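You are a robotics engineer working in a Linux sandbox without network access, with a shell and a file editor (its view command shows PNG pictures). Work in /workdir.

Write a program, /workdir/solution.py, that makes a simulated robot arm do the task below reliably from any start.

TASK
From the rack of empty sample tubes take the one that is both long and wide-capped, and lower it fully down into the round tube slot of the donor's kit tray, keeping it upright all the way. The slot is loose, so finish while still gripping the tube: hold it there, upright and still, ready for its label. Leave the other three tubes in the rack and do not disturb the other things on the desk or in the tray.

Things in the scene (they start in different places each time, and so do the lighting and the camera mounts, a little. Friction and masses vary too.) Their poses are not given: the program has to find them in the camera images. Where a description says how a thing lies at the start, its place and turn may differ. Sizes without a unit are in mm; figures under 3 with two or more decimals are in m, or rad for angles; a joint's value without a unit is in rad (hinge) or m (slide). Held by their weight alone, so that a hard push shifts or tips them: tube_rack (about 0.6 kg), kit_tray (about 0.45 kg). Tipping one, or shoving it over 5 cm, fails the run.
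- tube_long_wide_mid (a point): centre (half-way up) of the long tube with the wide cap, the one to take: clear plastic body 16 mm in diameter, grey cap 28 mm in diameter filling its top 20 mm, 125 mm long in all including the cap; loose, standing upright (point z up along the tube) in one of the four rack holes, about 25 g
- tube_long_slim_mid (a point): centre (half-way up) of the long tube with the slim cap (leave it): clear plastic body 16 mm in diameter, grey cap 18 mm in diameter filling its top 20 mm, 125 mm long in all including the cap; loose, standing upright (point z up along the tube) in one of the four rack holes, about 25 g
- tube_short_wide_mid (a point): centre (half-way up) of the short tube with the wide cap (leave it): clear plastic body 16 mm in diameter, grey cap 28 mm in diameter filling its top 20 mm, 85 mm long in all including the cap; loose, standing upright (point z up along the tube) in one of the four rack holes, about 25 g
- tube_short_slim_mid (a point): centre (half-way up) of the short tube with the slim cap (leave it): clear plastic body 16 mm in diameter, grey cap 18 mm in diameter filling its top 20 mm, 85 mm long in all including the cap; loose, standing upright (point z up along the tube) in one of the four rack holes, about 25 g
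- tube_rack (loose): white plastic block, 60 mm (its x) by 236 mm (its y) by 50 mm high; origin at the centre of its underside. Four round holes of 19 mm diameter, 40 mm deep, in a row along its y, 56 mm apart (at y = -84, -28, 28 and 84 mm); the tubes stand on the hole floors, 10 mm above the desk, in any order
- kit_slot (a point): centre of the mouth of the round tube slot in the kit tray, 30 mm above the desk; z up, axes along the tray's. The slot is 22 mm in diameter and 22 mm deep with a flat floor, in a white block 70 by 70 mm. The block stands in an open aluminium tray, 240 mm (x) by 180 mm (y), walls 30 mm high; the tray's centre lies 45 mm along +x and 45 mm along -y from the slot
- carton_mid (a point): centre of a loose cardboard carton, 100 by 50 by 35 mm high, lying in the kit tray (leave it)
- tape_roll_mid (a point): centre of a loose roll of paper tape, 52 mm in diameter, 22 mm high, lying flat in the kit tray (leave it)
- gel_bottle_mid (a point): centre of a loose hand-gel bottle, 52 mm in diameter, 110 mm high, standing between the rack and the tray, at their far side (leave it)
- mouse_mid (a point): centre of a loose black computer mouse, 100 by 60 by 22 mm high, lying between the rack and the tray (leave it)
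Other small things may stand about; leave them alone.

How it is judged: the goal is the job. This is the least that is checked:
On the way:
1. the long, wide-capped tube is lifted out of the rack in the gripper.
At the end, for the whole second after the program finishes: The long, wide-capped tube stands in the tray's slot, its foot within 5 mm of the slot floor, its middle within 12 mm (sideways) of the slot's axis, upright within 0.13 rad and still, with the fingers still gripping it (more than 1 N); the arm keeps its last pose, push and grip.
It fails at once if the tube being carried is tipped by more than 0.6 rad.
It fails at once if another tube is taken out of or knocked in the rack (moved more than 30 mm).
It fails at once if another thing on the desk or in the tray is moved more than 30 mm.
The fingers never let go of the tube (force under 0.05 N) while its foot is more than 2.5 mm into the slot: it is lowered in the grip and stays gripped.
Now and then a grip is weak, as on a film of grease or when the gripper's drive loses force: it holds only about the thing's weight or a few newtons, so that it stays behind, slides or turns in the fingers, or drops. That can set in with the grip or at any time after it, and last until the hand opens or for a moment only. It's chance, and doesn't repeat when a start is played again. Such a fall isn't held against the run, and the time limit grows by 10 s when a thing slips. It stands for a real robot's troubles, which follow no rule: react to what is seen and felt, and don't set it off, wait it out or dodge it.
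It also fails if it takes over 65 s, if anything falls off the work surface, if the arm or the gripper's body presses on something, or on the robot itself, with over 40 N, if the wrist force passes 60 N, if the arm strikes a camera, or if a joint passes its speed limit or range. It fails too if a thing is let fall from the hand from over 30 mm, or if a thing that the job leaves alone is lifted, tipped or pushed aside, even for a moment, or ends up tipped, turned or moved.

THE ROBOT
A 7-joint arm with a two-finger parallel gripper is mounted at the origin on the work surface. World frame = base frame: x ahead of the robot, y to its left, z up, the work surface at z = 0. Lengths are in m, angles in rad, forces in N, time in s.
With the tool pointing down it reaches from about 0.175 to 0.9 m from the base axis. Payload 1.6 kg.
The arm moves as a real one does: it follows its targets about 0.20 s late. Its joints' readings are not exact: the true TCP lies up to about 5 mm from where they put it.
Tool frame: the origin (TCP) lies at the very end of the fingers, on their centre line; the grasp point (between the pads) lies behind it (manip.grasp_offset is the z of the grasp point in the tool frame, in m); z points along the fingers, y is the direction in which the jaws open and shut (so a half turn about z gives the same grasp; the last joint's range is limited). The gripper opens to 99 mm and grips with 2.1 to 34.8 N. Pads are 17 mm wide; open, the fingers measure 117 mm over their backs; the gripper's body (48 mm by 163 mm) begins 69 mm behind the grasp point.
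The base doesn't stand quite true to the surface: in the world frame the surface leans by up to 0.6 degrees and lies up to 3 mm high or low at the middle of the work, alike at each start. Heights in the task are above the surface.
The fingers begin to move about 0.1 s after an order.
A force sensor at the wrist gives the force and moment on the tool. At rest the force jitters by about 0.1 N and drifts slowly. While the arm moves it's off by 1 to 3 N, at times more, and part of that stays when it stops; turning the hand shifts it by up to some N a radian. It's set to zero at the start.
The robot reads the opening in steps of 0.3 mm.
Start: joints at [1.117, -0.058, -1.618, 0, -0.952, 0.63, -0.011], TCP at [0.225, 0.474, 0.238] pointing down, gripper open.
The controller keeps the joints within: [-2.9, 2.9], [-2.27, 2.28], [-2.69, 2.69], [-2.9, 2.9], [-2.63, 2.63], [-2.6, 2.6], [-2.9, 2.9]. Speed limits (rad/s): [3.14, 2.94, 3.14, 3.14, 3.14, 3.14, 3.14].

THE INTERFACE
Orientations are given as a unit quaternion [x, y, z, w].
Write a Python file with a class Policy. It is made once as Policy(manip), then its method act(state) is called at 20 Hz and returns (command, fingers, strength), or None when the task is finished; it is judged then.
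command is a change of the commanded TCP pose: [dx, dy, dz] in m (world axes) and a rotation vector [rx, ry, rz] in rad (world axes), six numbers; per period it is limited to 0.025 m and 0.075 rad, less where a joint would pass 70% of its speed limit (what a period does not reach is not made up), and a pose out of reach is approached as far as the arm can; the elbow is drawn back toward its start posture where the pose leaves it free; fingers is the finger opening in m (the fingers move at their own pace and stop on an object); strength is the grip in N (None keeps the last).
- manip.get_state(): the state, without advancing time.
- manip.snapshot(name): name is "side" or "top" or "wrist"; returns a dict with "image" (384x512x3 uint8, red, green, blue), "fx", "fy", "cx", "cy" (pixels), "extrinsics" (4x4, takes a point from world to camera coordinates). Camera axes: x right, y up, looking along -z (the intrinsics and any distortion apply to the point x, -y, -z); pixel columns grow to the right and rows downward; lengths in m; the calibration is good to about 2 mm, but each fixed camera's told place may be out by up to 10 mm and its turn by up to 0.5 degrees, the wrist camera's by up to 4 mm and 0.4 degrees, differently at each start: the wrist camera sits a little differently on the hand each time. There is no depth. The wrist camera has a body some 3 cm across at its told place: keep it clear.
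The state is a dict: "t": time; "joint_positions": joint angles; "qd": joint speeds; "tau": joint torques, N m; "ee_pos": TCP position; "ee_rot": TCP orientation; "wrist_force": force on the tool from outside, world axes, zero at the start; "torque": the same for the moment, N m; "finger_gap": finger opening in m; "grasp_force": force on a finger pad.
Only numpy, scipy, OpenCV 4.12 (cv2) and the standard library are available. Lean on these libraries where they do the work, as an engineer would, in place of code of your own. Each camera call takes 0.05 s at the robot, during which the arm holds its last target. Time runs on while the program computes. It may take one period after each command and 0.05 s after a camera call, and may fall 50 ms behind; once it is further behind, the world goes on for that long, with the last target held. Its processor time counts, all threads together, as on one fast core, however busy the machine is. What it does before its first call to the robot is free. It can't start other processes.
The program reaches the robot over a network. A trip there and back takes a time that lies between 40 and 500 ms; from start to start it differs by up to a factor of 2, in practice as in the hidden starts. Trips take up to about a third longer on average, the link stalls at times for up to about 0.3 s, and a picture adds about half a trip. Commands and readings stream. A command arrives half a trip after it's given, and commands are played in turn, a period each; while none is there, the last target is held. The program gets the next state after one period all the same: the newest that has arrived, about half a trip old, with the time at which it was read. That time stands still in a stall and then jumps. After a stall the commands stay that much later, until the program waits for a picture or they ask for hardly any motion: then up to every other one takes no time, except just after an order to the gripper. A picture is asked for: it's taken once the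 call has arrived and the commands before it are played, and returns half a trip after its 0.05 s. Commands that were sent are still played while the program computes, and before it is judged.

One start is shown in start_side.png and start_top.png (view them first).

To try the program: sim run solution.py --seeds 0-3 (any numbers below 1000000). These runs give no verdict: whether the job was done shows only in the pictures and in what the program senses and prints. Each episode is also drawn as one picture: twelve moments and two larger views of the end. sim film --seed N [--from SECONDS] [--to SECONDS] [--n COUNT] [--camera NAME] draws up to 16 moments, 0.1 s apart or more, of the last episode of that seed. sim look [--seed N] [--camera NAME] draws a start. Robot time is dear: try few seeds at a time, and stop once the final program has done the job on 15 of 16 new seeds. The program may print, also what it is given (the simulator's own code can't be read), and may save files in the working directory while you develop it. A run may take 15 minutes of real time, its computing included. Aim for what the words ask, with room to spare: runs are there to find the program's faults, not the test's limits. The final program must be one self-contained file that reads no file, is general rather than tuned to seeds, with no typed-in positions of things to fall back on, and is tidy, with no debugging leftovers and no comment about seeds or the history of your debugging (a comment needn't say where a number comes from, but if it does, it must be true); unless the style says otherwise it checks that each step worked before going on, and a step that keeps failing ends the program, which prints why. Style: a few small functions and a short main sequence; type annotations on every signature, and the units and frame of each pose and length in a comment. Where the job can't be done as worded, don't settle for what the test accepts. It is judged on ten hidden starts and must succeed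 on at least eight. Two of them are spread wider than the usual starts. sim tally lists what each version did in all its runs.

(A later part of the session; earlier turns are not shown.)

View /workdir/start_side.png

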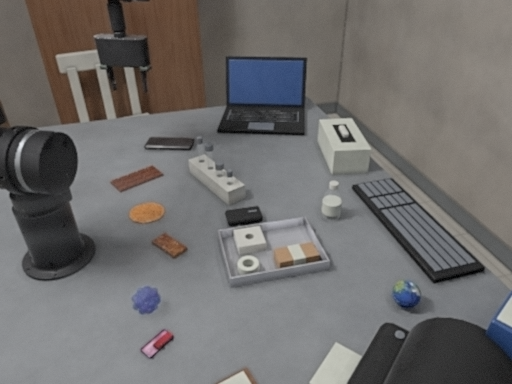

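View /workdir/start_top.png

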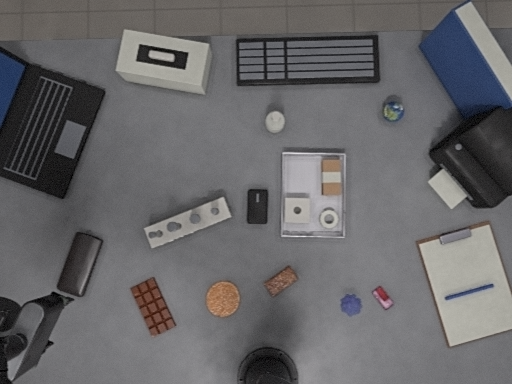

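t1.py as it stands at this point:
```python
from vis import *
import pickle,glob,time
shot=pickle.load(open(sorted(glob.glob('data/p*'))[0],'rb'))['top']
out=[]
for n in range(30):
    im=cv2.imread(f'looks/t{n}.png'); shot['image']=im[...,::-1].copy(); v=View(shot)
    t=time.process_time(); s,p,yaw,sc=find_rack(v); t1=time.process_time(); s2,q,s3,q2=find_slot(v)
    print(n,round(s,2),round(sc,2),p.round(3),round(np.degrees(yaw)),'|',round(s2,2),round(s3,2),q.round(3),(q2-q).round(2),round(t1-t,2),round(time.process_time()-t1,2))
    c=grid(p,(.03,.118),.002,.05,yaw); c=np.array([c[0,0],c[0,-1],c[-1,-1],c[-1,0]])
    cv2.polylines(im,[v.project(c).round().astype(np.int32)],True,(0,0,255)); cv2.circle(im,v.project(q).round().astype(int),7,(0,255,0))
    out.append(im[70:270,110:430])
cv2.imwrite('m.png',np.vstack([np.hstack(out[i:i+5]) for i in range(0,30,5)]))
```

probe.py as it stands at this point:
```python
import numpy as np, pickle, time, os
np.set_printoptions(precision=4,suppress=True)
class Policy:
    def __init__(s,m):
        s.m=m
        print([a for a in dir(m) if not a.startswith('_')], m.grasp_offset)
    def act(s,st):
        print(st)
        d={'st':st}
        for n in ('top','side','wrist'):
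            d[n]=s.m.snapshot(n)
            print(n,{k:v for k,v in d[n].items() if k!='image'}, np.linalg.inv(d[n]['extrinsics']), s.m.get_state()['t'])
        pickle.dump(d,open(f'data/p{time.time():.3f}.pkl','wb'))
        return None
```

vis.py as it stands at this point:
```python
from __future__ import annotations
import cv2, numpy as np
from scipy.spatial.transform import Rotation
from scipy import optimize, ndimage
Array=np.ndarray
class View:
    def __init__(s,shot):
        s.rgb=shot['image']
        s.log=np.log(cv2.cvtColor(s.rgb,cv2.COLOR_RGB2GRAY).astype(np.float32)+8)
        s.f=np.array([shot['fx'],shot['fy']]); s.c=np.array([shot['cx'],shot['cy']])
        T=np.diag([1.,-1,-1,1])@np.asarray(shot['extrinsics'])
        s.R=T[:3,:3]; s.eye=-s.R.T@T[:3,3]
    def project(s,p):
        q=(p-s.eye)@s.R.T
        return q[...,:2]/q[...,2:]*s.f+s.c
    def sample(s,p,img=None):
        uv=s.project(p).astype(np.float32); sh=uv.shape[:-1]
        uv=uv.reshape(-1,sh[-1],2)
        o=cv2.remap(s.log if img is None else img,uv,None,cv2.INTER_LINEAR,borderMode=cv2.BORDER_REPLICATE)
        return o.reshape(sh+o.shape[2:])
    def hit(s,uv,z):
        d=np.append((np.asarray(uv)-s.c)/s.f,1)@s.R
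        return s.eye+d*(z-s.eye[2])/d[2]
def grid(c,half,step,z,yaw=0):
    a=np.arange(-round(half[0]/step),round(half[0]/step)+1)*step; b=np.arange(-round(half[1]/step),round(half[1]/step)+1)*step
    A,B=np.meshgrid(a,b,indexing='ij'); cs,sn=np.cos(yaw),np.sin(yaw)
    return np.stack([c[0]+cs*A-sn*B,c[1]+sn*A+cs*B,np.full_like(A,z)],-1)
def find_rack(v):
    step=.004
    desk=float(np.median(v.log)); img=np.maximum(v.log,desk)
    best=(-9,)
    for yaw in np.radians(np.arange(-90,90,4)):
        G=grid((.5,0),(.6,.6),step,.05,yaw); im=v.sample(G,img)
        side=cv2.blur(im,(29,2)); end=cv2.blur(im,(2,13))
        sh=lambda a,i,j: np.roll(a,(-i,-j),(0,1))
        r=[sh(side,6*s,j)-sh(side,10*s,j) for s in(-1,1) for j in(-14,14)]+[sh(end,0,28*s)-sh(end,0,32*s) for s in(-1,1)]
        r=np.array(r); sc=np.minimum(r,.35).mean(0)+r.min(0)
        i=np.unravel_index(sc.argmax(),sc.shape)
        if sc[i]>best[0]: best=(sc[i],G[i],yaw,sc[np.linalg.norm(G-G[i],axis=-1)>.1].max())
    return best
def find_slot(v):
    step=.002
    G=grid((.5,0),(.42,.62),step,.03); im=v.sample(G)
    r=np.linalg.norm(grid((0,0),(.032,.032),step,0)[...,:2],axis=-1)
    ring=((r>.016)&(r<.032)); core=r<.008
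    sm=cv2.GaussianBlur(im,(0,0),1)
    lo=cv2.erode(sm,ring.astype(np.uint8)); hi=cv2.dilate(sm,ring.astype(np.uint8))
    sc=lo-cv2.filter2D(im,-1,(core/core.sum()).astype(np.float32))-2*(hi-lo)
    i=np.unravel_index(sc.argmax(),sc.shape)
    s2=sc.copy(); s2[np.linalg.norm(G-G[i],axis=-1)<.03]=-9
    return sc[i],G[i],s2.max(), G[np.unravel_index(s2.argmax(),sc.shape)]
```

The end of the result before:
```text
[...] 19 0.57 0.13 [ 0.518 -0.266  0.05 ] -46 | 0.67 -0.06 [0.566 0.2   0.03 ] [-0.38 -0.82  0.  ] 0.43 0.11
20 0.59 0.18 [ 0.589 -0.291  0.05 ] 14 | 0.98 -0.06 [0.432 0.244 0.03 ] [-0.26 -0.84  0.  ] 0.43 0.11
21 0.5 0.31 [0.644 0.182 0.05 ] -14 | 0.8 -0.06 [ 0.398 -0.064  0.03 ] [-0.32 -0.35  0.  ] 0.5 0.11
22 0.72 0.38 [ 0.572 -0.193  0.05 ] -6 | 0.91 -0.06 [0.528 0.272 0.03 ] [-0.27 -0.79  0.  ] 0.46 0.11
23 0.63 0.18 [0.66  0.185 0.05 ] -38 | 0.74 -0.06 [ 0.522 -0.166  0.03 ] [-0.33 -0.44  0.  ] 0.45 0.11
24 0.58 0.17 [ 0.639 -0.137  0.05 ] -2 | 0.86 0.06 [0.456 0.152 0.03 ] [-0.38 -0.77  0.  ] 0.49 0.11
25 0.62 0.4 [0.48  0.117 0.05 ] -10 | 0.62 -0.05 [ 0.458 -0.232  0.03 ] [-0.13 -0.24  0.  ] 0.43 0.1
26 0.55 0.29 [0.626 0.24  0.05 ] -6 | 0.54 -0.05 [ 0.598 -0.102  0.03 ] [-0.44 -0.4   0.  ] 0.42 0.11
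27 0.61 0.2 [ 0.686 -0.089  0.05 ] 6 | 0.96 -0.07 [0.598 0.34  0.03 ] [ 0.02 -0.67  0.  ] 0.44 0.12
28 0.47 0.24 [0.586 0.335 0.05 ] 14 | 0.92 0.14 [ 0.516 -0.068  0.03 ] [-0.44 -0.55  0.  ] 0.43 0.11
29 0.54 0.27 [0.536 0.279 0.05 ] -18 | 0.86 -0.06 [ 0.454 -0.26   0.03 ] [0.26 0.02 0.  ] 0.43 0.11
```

```bash
cd /workdir; python - <<'E'
s=open('vis.py').read()
s=s.replace("        r=np.array(r); sc=np.minimum(r,.35).mean(0)+r.min(0)\n","""        r=np.array(r); holes=np.min([(sh(side,6,j)+sh(side,-6,j))/2-sh(side,0,j) for j in(-14,14)],0)
        sc=np.minimum(r,.35).mean(0)+r.min(0)+2*np.minimum(holes-.08,0)
""")
s=s.replace("G=grid((.5,0),(.42,.62),step,.03); im=v.sample(G)","G=grid((.5,0),(.42,.62),step,.03); im=v.sample(G); desk=np.median(v.log)")
s=s.replace("-2*(hi-lo)","-2*(hi-lo)+3*np.minimum(lo-desk-.1,0)")
open('vis.py','w').write(s)
E
python t1.py
```

```text
0 0.58 0.07 [0.436 0.233 0.05 ] 22 | 0.62 0.03 [ 0.464 -0.086  0.03 ] [-0.37  0.71  0.  ] 0.8 0.29
1 0.66 0.06 [ 0.526 -0.13   0.05 ] 6 | 0.53 -0.06 [0.576 0.326 0.03 ] [-0.17  0.29  0.  ] 0.75 0.21
2 0.63 0.13 [0.535 0.141 0.05 ] -42 | 1.05 -0.05 [ 0.41  -0.066  0.03 ] [-0.27 -0.55  0.  ] 0.73 0.16
3 0.44 0.27 [ 0.488 -0.219  0.05 ] -18 | 0.77 -0.06 [0.542 0.18  0.03 ] [-0.2 -0.8  0. ] 0.75 0.16
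4 0.4 0.09 [0.525 0.311 0.05 ] 14 | 0.75 -0.05 [ 0.476 -0.098  0.03 ] [-0.33 -0.52  0.  ] 0.74 0.16
5 0.62 0.03 [ 0.509 -0.255  0.05 ] -38 | 0.73 0.2 [0.524 0.4   0.03 ] [-0.4   0.22  0.  ] 0.72 0.13
6 0.57 0.04 [0.438 0.158 0.05 ] 2 | 0.66 -0.04 [ 0.522 -0.25   0.03 ] [-0.39 -0.37  0.  ] 0.54 0.12
7 0.62 0.36 [ 0.418 -0.181  0.05 ] -14 | 0.86 -0.06 [0.604 0.212 0.03 ] [-0.52 -0.81  0.  ] 0.52 0.12
8 0.63 0.06 [0.599 0.201 0.05 ] -2 | 1.01 -0.04 [ 0.48  -0.146  0.03 ] [-0.34 -0.46  0.  ] 0.52 0.12
9 0.49 0.03 [ 0.521 -0.239  0.05 ] 6 | 0.73 -0.05 [0.546 0.182 0.03 ] [-0.47  0.34  0.  ] 0.52 0.12
10 0.45 0.34 [0.639 0.176 0.05 ] -14 | 0.56 0.07 [ 0.412 -0.218  0.03 ] [0.51 0.44 0.  ] 0.49 0.12
11 0.46 -0.0 [0.496 0.244 0.05 ] -34 | 0.8 -0.04 [ 0.422 -0.176  0.03 ] [-0.12 -0.44  0.  ] 0.72 0.17
12 0.44 0.12 [ 0.549 -0.146  0.05 ] -6 | 0.98 -0.06 [0.51  0.394 0.03 ] [-0.36 -0.91  0.  ] 0.51 0.15
13 0.49 0.06 [ 0.568 -0.118  0.05 ] 2 | 0.57 -0.06 [0.528 0.226 0.03 ] [-0.34 -0.85  0.  ] 0.52 0.12
14 0.48 0.14 [ 0.609 -0.141  0.05 ] 22 | 0.82 0.06 [0.446 0.192 0.03 ] [0.47 0.04 0.  ] 0.53 0.13
15 0.58 0.22 [0.472 0.281 0.05 ] -10 | 0.65 -0.05 [ 0.632 -0.114  0.03 ] [-0.47 -0.51  0.  ] 0.69 0.12
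16 0.54 0.03 [ 0.662 -0.17   0.05 ] 2 | 0.74 -0.06 [0.548 0.298 0.03 ] [-0.27 -0.79  0.  ] 0.5 0.13
17 0.57 0.04 [0.513 0.144 0.05 ] -2 | 0.61 -0.06 [ 0.482 -0.12   0.03 ] [0.   0.74 0.  ] 0.76 0.16
18 0.7 0.04 [ 0.532 -0.269  0.05 ] -46 | 0.86 -0.05 [0.478 0.216 0.03 ] [-0.4  -0.43  0.  ] 0.73 0.16
19 0.57 0.03 [ 0.518 -0.266  0.05 ] -46 | 0.67 -0.06 [0.566 0.2   0.03 ] [-0.38 -0.82  0.  ] 0.71 0.15
20 0.59 0.1 [ 0.589 -0.291  0.05 ] 14 | 0.98 -0.06 [0.432 0.244 0.03 ] [-0.26 -0.84  0.  ] 0.74 0.16
21 0.5 0.14 [0.644 0.182 0.05 ] -14 | 0.8 -0.07 [ 0.398 -0.064  0.03 ] [0.3  0.49 0.  ] 0.72 0.16
22 0.72 0.14 [ 0.572 -0.193  0.05 ] -6 | 0.91 -0.06 [0.528 0.272 0.03 ] [-0.27 -0.79  0.  ] 0.78 0.17
23 0.63 0.11 [0.66  0.185 0.05 ] -38 | 0.74 -0.06 [ 0.522 -0.166  0.03 ] [-0.33 -0.44  0.  ] 0.76 0.17
24 0.58 0.12 [ 0.639 -0.137  0.05 ] -2 | 0.86 0.06 [0.456 0.152 0.03 ] [-0.38 -0.77  0.  ] 0.77 0.17
25 0.62 0.37 [0.48  0.117 0.05 ] -10 | 0.62 -0.05 [ 0.458 -0.232  0.03 ] [-0.13 -0.24  0.  ] 0.75 0.16
26 0.55 0.14 [0.626 0.24  0.05 ] -6 | 0.54 -0.05 [ 0.598 -0.102  0.03 ] [-0.44 -0.4   0.  ] 0.75 0.17
27 0.61 0.09 [ 0.686 -0.089  0.05 ] 6 | 0.96 -0.07 [0.598 0.34  0.03 ] [ 0.02 -0.67  0.  ] 0.75 0.16
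28 0.47 0.16 [0.586 0.335 0.05 ] 14 | 0.92 0.14 [ 0.516 -0.068  0.03 ] [-0.44 -0.55  0.  ] 0.75 0.16
29 0.54 0.17 [0.536 0.279 0.05 ] -18 | 0.86 -0.06 [ 0.454 -0.26   0.03 ] [-0.14 -0.35  0.  ] 0.75 0.16
```

```bash
cd /workdir; cat vis.py > probe.py; cat >> probe.py <<'E'
import pickle,time
np.set_printoptions(precision=4,suppress=True)
def down(psi):
    return Rotation.from_euler('z',psi)*Rotation.from_euler('y',np.pi)
class Policy:
    def __init__(s,m):
        s.m=m; s.g=s.main(); s.gap=.099; s.F=15; s.rec={}; s.log=[]; s.name=f'data/q{time.time():.0f}.pkl'
    def act(s,st):
        s.st=st
        if not s.log: s.p=np.array(st['ee_pos']); s.r=Rotation.from_quat(st['ee_rot'])
        s.log.append((st,s.p.copy()))
        c=next(s.g,None)
        if c is None:
            s.rec['log']=s.log; pickle.dump(s.rec,open(s.name,'wb')); print(s.name); return None
        return c,s.gap,s.F
    def wait(s,n):
        for _ in range(n): yield np.zeros(6)
    def move(s,p,r,v=.3):
        p0,r0=s.p,s.r; dp=np.array(p)-p0; dr=(r*r0.inv()).as_rotvec()
        n=int(max(np.linalg.norm(dp)/v,np.linalg.norm(dr)/.9,.3)*1.57*20)
        u=np.diff((1-np.cos(np.linspace(0,np.pi,n+1)))/2)
        for k in u:
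            s.p=s.p+dp*k
            yield np.r_[dp*k,dr*k]
        s.r=r
        yield from s.wait(16)
        print(round(s.st['t'],2),'err',s.st['ee_pos']-s.p,(Rotation.from_quat(s.st['ee_rot'])*r.inv()).as_rotvec(),s.st['joint_positions'].round(2),s.st['wrist_force'].round(2))
    def snap(s,n,cam='wrist'):
        s.rec[n]=s.m.snapshot(cam); s.rec[n]['st']=s.m.get_state(); return View(s.rec[n])
    def main(s):
        v=s.snap('top','top'); _,rack,yaw,_=find_rack(v); _,slot,_,_=find_slot(v); s.rec['found']=(rack,yaw,slot)
        print(rack,yaw,slot)
        yield from s.move(s.p+[0,0,.03],s.r)
        for k,(psi,z) in enumerate([(0,.27),(0,.16),(1.2,.16),(-1.2,.16)]):
            yield from s.move([*slot[:2],z],down(psi)); s.snap(f'slot{k}')
        yield from s.move([*slot[:2],.26],down(0))
        for k,(psi,z) in enumerate([(yaw,.26),(yaw,.18),(yaw+np.pi/2*(1 if yaw<0 else -1),.18)]):
            yield from s.move([*rack[:2],z],down(psi)); s.snap(f'rack{k}')
        for g in (.06,.028,0.):
            s.gap=g; yield from s.wait(22); s.snap(f'gap{g}')
        s.snap('side','side')
E
sim run probe.py --seeds 0-1; cat > show.py <<'E'
import pickle,sys,cv2,numpy as np
d=pickle.load(open(sys.argv[1],'rb'))
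ims=[]
for k,v in d.items():
    if isinstance(v,dict) and 'image' in v:
        i=v['image'][...,::-1].copy(); cv2.putText(i,k,(5,15),0,.5,(0,255,255)); ims.append(i)
while len(ims)%4: ims.append(ims[0]*0)
cv2.imwrite(sys.argv[2] if len(sys.argv)>2 else 'm.png',np.vstack([np.hstack(ims[i:i+4]) for i in range(0,len(ims),4)]))
E
set -- data/q*; python show.py $1 m.png; python show.py $2 m2.png
```

View /workdir/m.png

View /workdir/m2.png

```text
seed 0: ran (33.75 s, 0.29 s of it while the program computed)
  peaks (forces smoothed over 0.04 s; joint_speed as a share of its limit): {'wrist_N': 1.0, 'joint_speed': 0.32}
  printed:
    [0.5099 0.2252 0.05  ] -0.5235987755982988 [ 0.616 -0.076  0.03 ]
    1.77 err [-0.     -0.     -0.0001] [ 0.0001 -0.0001  0.0001] [ 1.12 -0.07 -1.57  0.   -0.97  0.67 -0.01] [ 0.05  0.26 -0.46]
    6.06 err [-0.0001  0.0002  0.0001] [-0.0001 -0.0002  0.0003] [-0.13  0.18 -1.33 -0.   -0.88  0.76 -0.13] [ 0.44 -0.16 -0.17]
    7.72 err [0.0003 0.     0.0008] [-0.0002 -0.0013  0.0001] [-0.13  0.23 -1.48 -0.   -0.82  0.62 -0.13] [ 0.89 -0.08 -0.15]
    10.88 err [-0.0001  0.     -0.0001] [-0.      0.0001 -0.0001] [-0.13  0.23 -1.48 -0.   -0.82  0.61 -1.33] [-0.13  0.21  0.21]
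    16.14 err [ 0.0001 -0.0001  0.    ] [-0.0001 -0.     -0.0001] [-0.13  0.23 -1.48 -0.   -0.82  0.61  1.07] [ 0.47 -0.76 -0.11]
    19.3 err [-0.0001  0.0001 -0.0001] [ 0.      0.0002 -0.    ] [-0.13  0.18 -1.34 -0.   -0.88  0.74 -0.13] [ 0.37 -0.48 -0.27]
    21.76 err [ 0.     -0.0002 -0.    ] [-0.0001  0.0001 -0.0003] [ 0.4   0.02 -1.51 -0.   -0.93  0.68  0.93] [ 0.42 -0.28 -0.1 ]
    23.31 err [0.0003 0.0002 0.0005] [ 0.0002 -0.0007  0.0001] [ 0.41  0.05 -1.62 -0.   -0.88  0.58  0.93] [ 0.08 -0.46  0.04]
    27.14 err [0.0002 0.0001 0.    ] [ 0.0001 -0.0006 -0.0004] [ 0.41  0.05 -1.62 -0.   -0.88  0.58 -0.64] [-0.07 -0.21 -0.29]
    data/q1799216952.pkl
seed 1: ran (32.01 s, 0.24 s of it while the program computed)
  peaks (forces smoothed over 0.04 s; joint_speed as a share of its limit): {'wrist_N': 0.98, 'joint_speed': 0.29}
  printed:
    [ 0.5257 -0.13    0.05  ] 0.10471975511965978 [0.576 0.326 0.03 ]
    1.68 err [ 0.      0.     -0.0001] [ 0.0001 -0.0001 -0.    ] [ 1.12 -0.07 -1.57  0.   -0.97  0.67 -0.01] [-0.1   0.27 -0.02]
    4.42 err [-0.0002  0.0003  0.0002] [ 0.0001 -0.0004  0.0004] [ 0.51  0.28 -1.21 -0.   -0.84  0.8   0.51] [-0.63 -0.04 -0.06]
    6.06 err [0.0004 0.0002 0.0009] [ 0.0005 -0.0015 -0.    ] [ 0.51  0.33 -1.37 -0.   -0.78  0.66  0.51] [-0.64 -0.12  0.13]
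    9.18 err [ 0.  0. -0.] [ 0.0002 -0.0001 -0.0001] [ 0.51  0.33 -1.36  0.   -0.79  0.66 -0.69] [0.16 0.13 0.21]
    14.38 err [ 0.0002 -0.      0.    ] [-0.0001 -0.0001 -0.0003] [ 0.51  0.33 -1.36 -0.   -0.79  0.66  1.71] [-0.68  0.63 -0.13]
    17.49 err [-0.0001 -0.0001 -0.0001] [-0.0005  0.0003 -0.0001] [ 0.51  0.28 -1.23 -0.   -0.84  0.79  0.51] [-0.05  0.18 -0.07]
    20.7 err [0.0001 0.0003 0.0001] [-0.0001 -0.0003  0.0004] [-0.25 -0.02 -1.54 -0.   -0.95  0.67 -0.36] [-0.04  0.17  0.09]
    22.24 err [0.0003 0.0001 0.0005] [-0.0001 -0.0011  0.    ] [-0.25  0.01 -1.66  0.   -0.9   0.57 -0.36] [-0.21  0.08  0.16]
    26.01 err [-0.0001 -0.     -0.0001] [-0.0002  0.0002 -0.0003] [-0.25  0.01 -1.66 -0.   -0.9   0.57  1.21] [-0.34  0.98 -0.06]
    data/q1799216951.pkl
seed 0 drawn, picture: /workdir/pics/film_4_0.png
seed 1 drawn, picture: /workdir/pics/film_4_1.png
2 run
```

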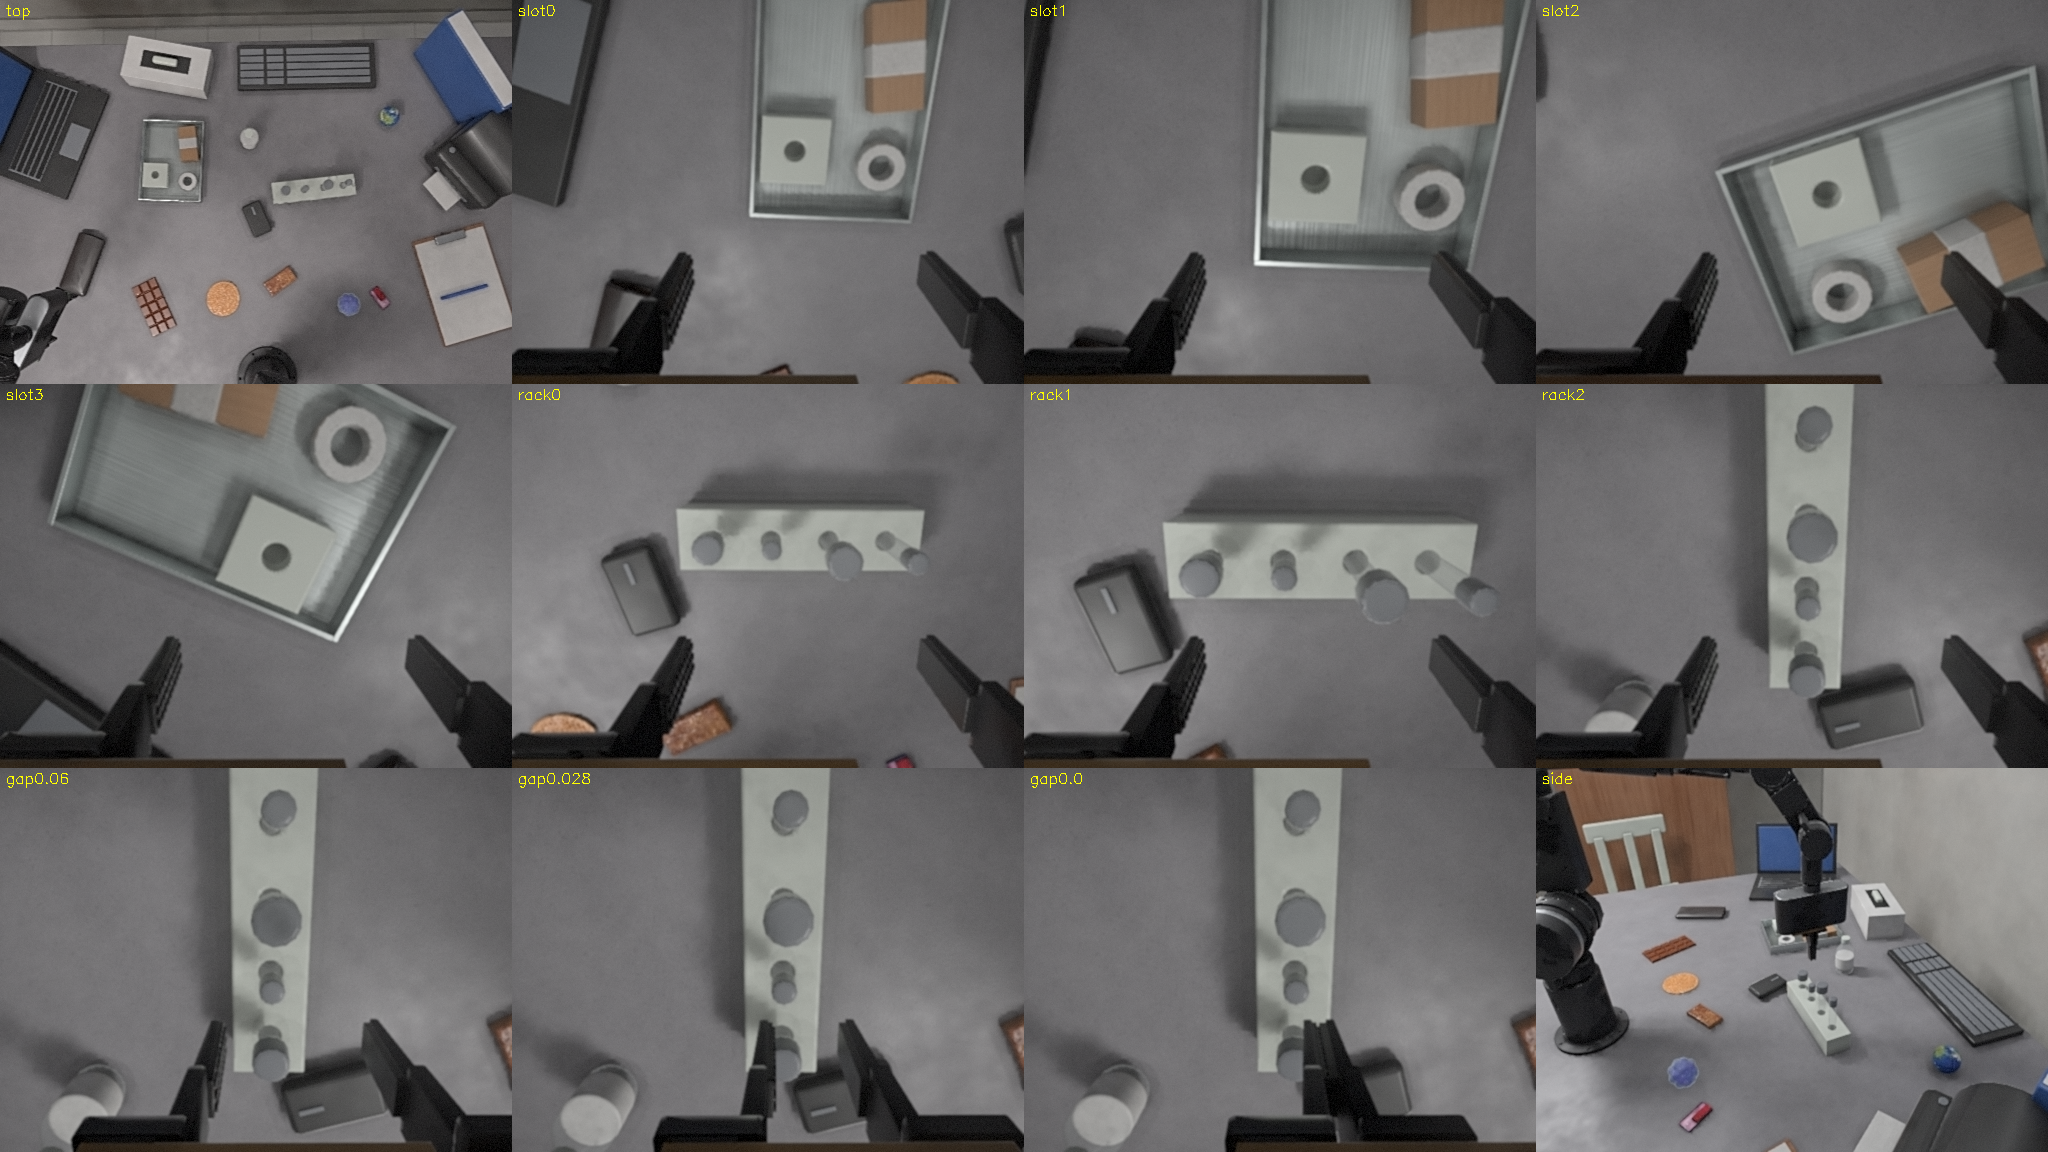

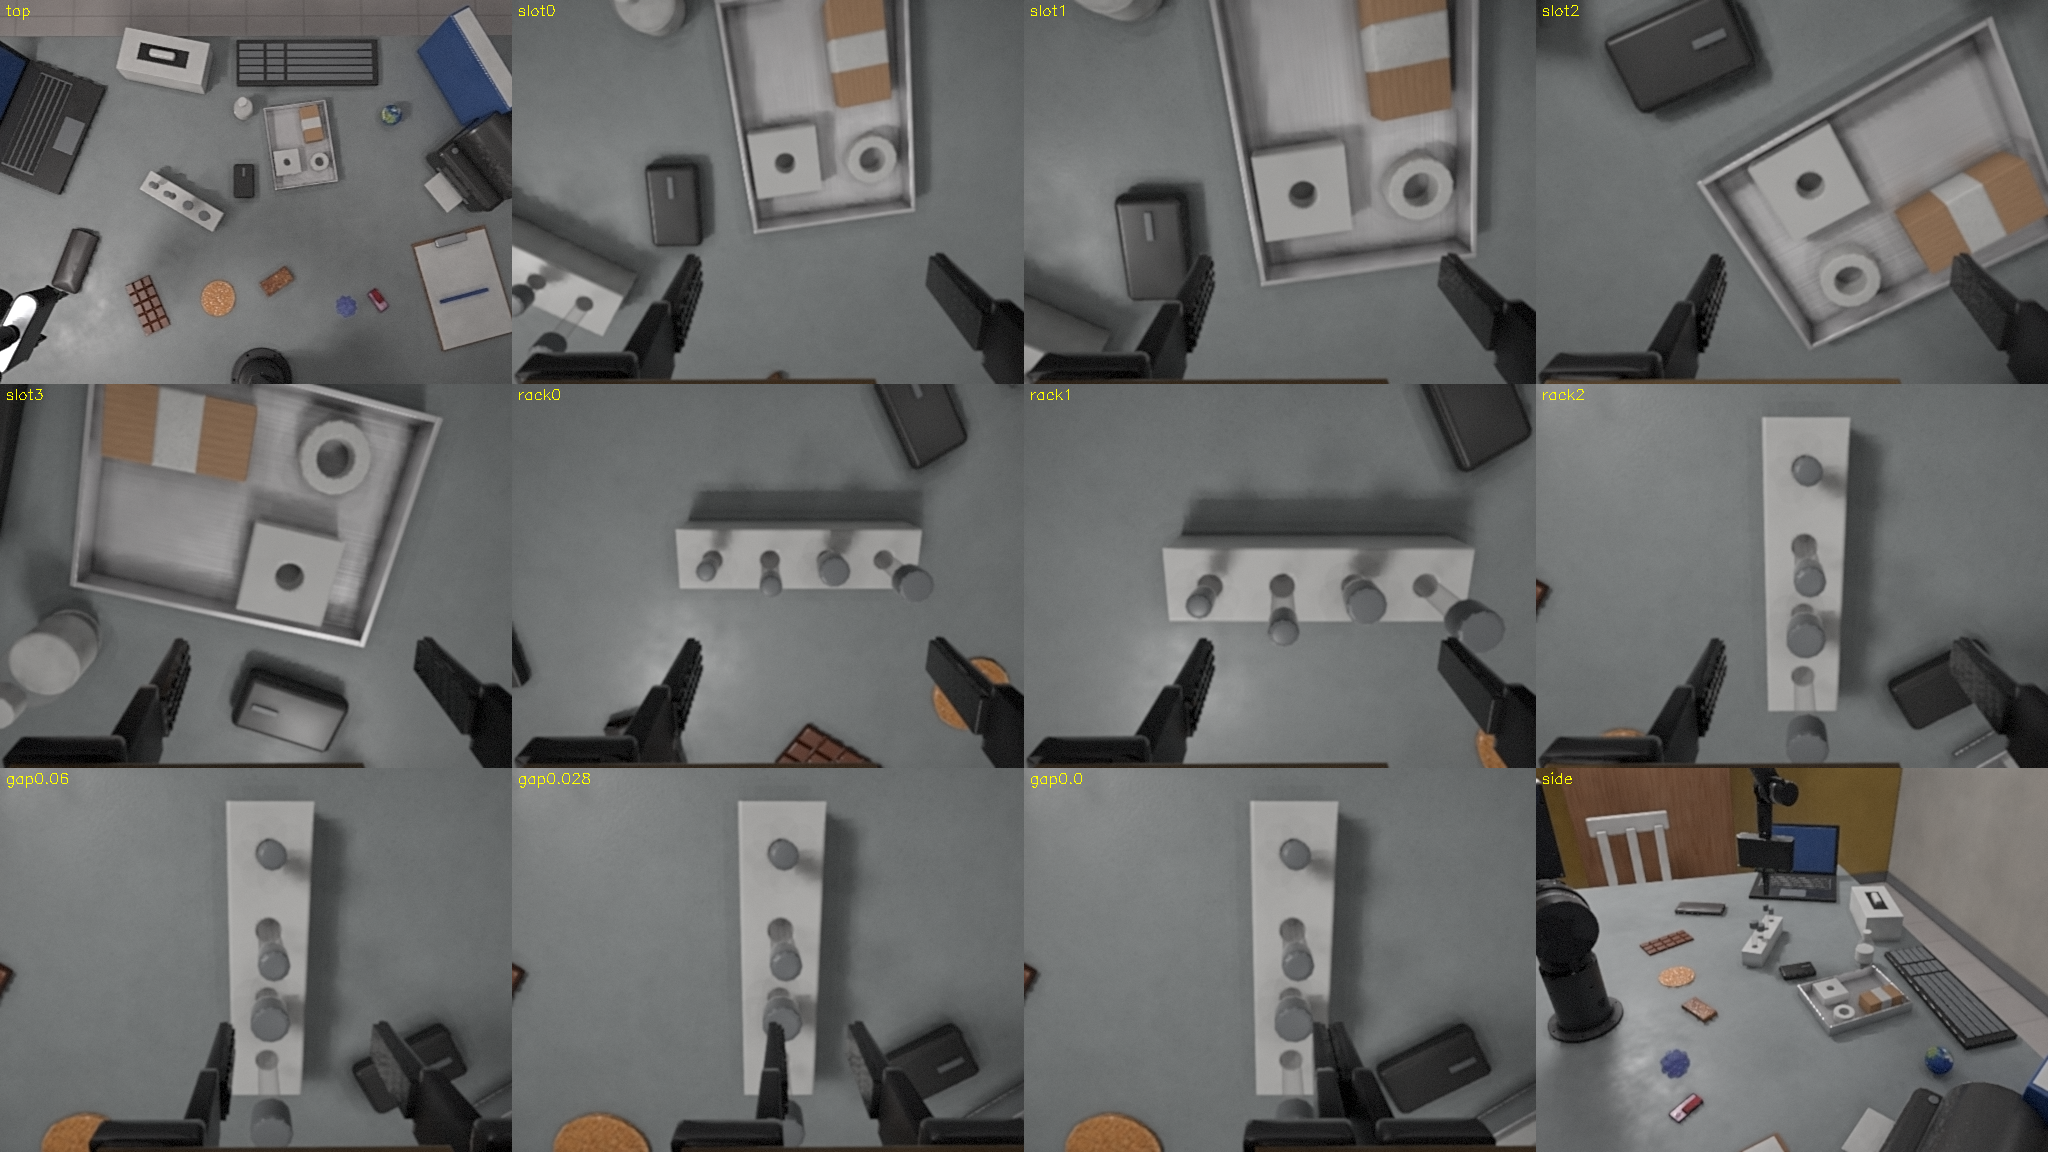

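```bash
cd /workdir; cat > t2.py <<'E'
from vis import *
import pickle,glob
np.set_printoptions(precision=2,suppress=True)
A=np.linspace(0,2*np.pi,48,endpoint=False); U=np.c_[np.cos(A),np.sin(A),0*A]
def rim(v,c,r,d=.0007):
    c=np.asarray(c)[...,None,:]
    g=v.sample(c+U*(r+d))-v.sample(c+U*(r-d))
    return g
def find(v,c,radii,reach):
    for step,half,d in((.001,reach,.0012),(.0002,.0014,.0006)):
        G=grid(c,(half,half),step,c[2]).reshape(-1,3)
        sc=np.array([np.sqrt(np.maximum(rim(v,G,r,d),0)).mean(-1) for r in radii])
        i,j=np.unravel_index(sc.argmax(),sc.shape); c=G[j]
    return c,radii[i],sc.max()
tiles=[]
for f in sorted(glob.glob('data/q*')):
    d=pickle.load(open(f,'rb')); slot=d['found'][2]
    obs=[]
    for k in range(4):
        sh=d[f'slot{k}']; v=View(sh); c,r,s=find(v,slot,np.arange(.010,.012,.0001),.025)
        print(c*1e3,r*1e3,s)
        Rt=Rotation.from_quat(sh['st']['ee_rot']).as_matrix(); print('   cam in tool',Rt.T@(v.eye-sh['st']['ee_pos'])*1e3)
        obs.append((v,v.project(c)))
        im=v.sample(grid(c,(.04,.04),.0002,.03),v.rgb).copy(); cv2.circle(im,(200,200),int(r/.0002),(0,0,255)); tiles.append(im)
    def res(x):
        o=[]
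        for v,uv in obs:
            q=Rotation.from_rotvec(x[6:9]).apply(v.R@(x[:3]-v.eye)-x[3:6]); o+=list((q[:2]/q[2]*v.f+v.c-uv)/.3)
        return np.r_[o,x[3:6]/.0025,x[6:9]/.004,(x[2]-.03)/.005]
    r=optimize.least_squares(res,np.r_[slot,np.zeros(6)],x_scale=.001); print(r.x*1e3,r.fun[:8]*.3, np.sqrt(np.diag(np.linalg.inv(r.jac.T@r.jac)))*1e3)
    L=d['log']; print([ (round(s['t'],2),round(s['finger_gap']*1e3,1),round(s['grasp_force'],1)) for s,_ in L[-68:]])
cv2.imwrite('m.png',np.vstack([np.hstack(tiles[:4]),np.hstack(tiles[4:])]))
E
python t2.py
```

View /workdir/m.png

```text
[579.4 319.2  30. ] 10.699999999999996 0.49744573
   cam in tool [ -80.49   17.84 -149.44]
[579.6 319.2  30. ] 10.899999999999995 0.5514945
   cam in tool [ -80.56   17.76 -149.7 ]
[579.2 314.8  30. ] 10.999999999999995 0.48963034
   cam in tool [ -80.55   17.75 -149.44]
[583.4 320.4  30. ] 10.899999999999995 0.56343603
   cam in tool [ -80.59   17.77 -149.41]
[582.39 316.89  31.31   2.08  -1.93  -0.28  -1.77  -1.     0.24] [-0.03 -0.02  0.13  0.16  0.   -0.13 -0.08 -0.04] [0.19 0.21 3.58 0.83 1.47 2.4  2.69 2.57 3.88]
[(25.96, 99.0, 0.0), (26.01, 99.0, 0.0), (26.33, 99.0, 0.0), (26.38, 99.0, 0.0), (26.43, 99.0, 0.0), (26.48, 99.0, 0.0), (26.52, 99.0, 0.0), (26.59, 89.8, 0.0), (26.63, 80.3, 0.0), (26.68, 68.5, 0.0), (26.73, 63.1, 0.0), (26.78, 61.0, 0.0), (26.83, 60.3, 0.0), (26.88, 60.0, 0.0), (26.93, 60.0, 0.0), (26.98, 60.0, 0.0), (27.03, 60.0, 0.0), (27.08, 60.0, 0.0), (27.12, 60.0, 0.0), (27.18, 60.0, 0.0), (27.23, 60.0, 0.0), (27.27, 60.0, 0.0), (27.33, 60.0, 0.0), (27.38, 60.0, 0.0), (27.7, 60.0, 0.0), (27.75, 60.0, 0.0), (27.79, 60.0, 0.0), (27.85, 60.0, 0.0), (27.89, 59.7, 0.0), (27.95, 50.9, 0.0), (28.0, 39.3, 0.0), (28.05, 31.9, 0.0), (28.1, 29.5, 0.0), (28.15, 28.5, 0.0), (28.2, 28.1, 0.0), (28.25, 28.1, 0.0), (28.3, 28.1, 0.0), (28.35, 28.1, 0.0), (28.35, 28.1, 0.0), (28.44, 28.1, 0.0), (28.51, 28.1, 0.0), (28.54, 28.1, 0.0), (28.6, 28.1, 0.0), (28.65, 28.1, 0.0), (28.7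, 28.1, 0.0), (28.75, 28.1, 0.0), (29.08, 28.1, 0.0), (29.15, 28.1, 0.0), (29.19, 28.1, 0.0), (29.24, 28.1, 0.0), (29.29, 27.1, 0.0), (29.33, 20.7, 0.0), (29.39, 8.1, 0.0), (29.44, 2.7, 0.0), (29.49, 1.0, 0.0), (29.54, 0.3, 0.0), (29.58, 0.3, 0.0), (29.65, 0.3, 0.0), (29.68, 0.3, 0.0), (29.75, 0.3, 0.0), (29.79, 0.3, 0.0), (29.84, 0.3, 0.0), (29.89, 0.3, 0.0), (29.94, 0.3, 0.0), (29.99, 0.3, 0.0), (30.04, 0.3, 0.0), (30.09, 0.3, 0.0), (30.14, 0.3, 0.0)]
[606.4 -72.8  30. ] 10.399999999999999 0.53010225
   cam in tool [ -80.54   17.82 -149.45]
[607.  -73.6  30. ] 10.699999999999996 0.58040816
   cam in tool [ -80.56   17.8  -149.78]
[609.6 -75.8  30. ] 10.799999999999995 0.5284036
   cam in tool [ -80.54   17.76 -149.44]
[607.8 -70.8  30. ] 10.699999999999996 0.6264841
   cam in tool [ -80.54   17.78 -149.44]
[609.66 -72.84  30.18  -2.14  -1.42  -0.4   -3.87  -4.49  -1.77] [ 0.34 -0.16  0.12  0.06 -0.22 -0.11 -0.17  0.14] [0.18 0.18 3.49 0.83 1.47 2.38 2.77 2.55 3.88]
[(26.92, 99.0, 0.0), (27.14, 99.0, 0.0), (27.55, 99.0, 0.0), (27.61, 99.0, 0.0), (27.66, 99.0, 0.0), (27.7, 99.0, 0.0), (27.76, 99.0, 0.0), (27.81, 94.6, 0.0), (27.85, 86.1, 0.0), (27.9, 74.2, 0.0), (27.95, 65.1, 0.0), (28.01, 61.4, 0.0), (28.04, 60.7, 0.0), (28.1, 60.3, 0.0), (28.14, 60.0, 0.0), (28.2, 60.0, 0.0), (28.25, 60.0, 0.0), (28.3, 60.0, 0.0), (28.35, 60.0, 0.0), (28.41, 60.0, 0.0), (28.42, 60.0, 0.0), (28.42, 60.0, 0.0), (28.42, 60.0, 0.0), (28.42, 60.0, 0.0), (29.08, 60.0, 0.0), (29.14, 60.0, 0.0), (29.19, 60.0, 0.0), (29.23, 60.0, 0.0), (29.29, 60.0, 0.0), (29.33, 57.0, 0.0), (29.39, 45.4, 0.0), (29.44, 34.6, 0.0), (29.49, 30.2, 0.0), (29.52, 29.2, 0.0), (29.58, 28.5, 0.0), (29.64, 28.1, 0.0), (29.69, 28.1, 0.0), (29.73, 28.1, 0.0), (29.78, 28.1, 0.0), (29.83, 28.1, 0.0), (29.88, 28.1, 0.0), (29.94, 28.1, 0.0), (29.98, 28.1, 0.0), (30.03, 28.1, 0.0), (30.08, 28.1, 0.0), (30.14, 28.1, 0.0), (30.64, 28.1, 0.0), (30.7, 28.1, 0.0), (30.76, 28.1, 0.0), (30.81, 28.1, 0.0), (30.85, 28.1, 0.0), (30.9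, 25.1, 0.0), (30.95, 15.3, 0.0), (31.01, 4.7, 0.0), (31.05, 2.0, 0.0), (31.1, 0.7, 0.0), (31.15, 0.3, 0.0), (31.21, 0.3, 0.0), (31.26, 0.3, 0.0), (31.31, 0.3, 0.0), (31.35, 0.3, 0.0), (31.4, 0.3, 0.0), (31.45, 0.3, 0.0), (31.51, 0.3, 0.0), (31.56, 0.3, 0.0), (31.61, 0.3, 0.0), (31.65, 0.3, 0.0), (31.71, 0.3, 0.0)]
```

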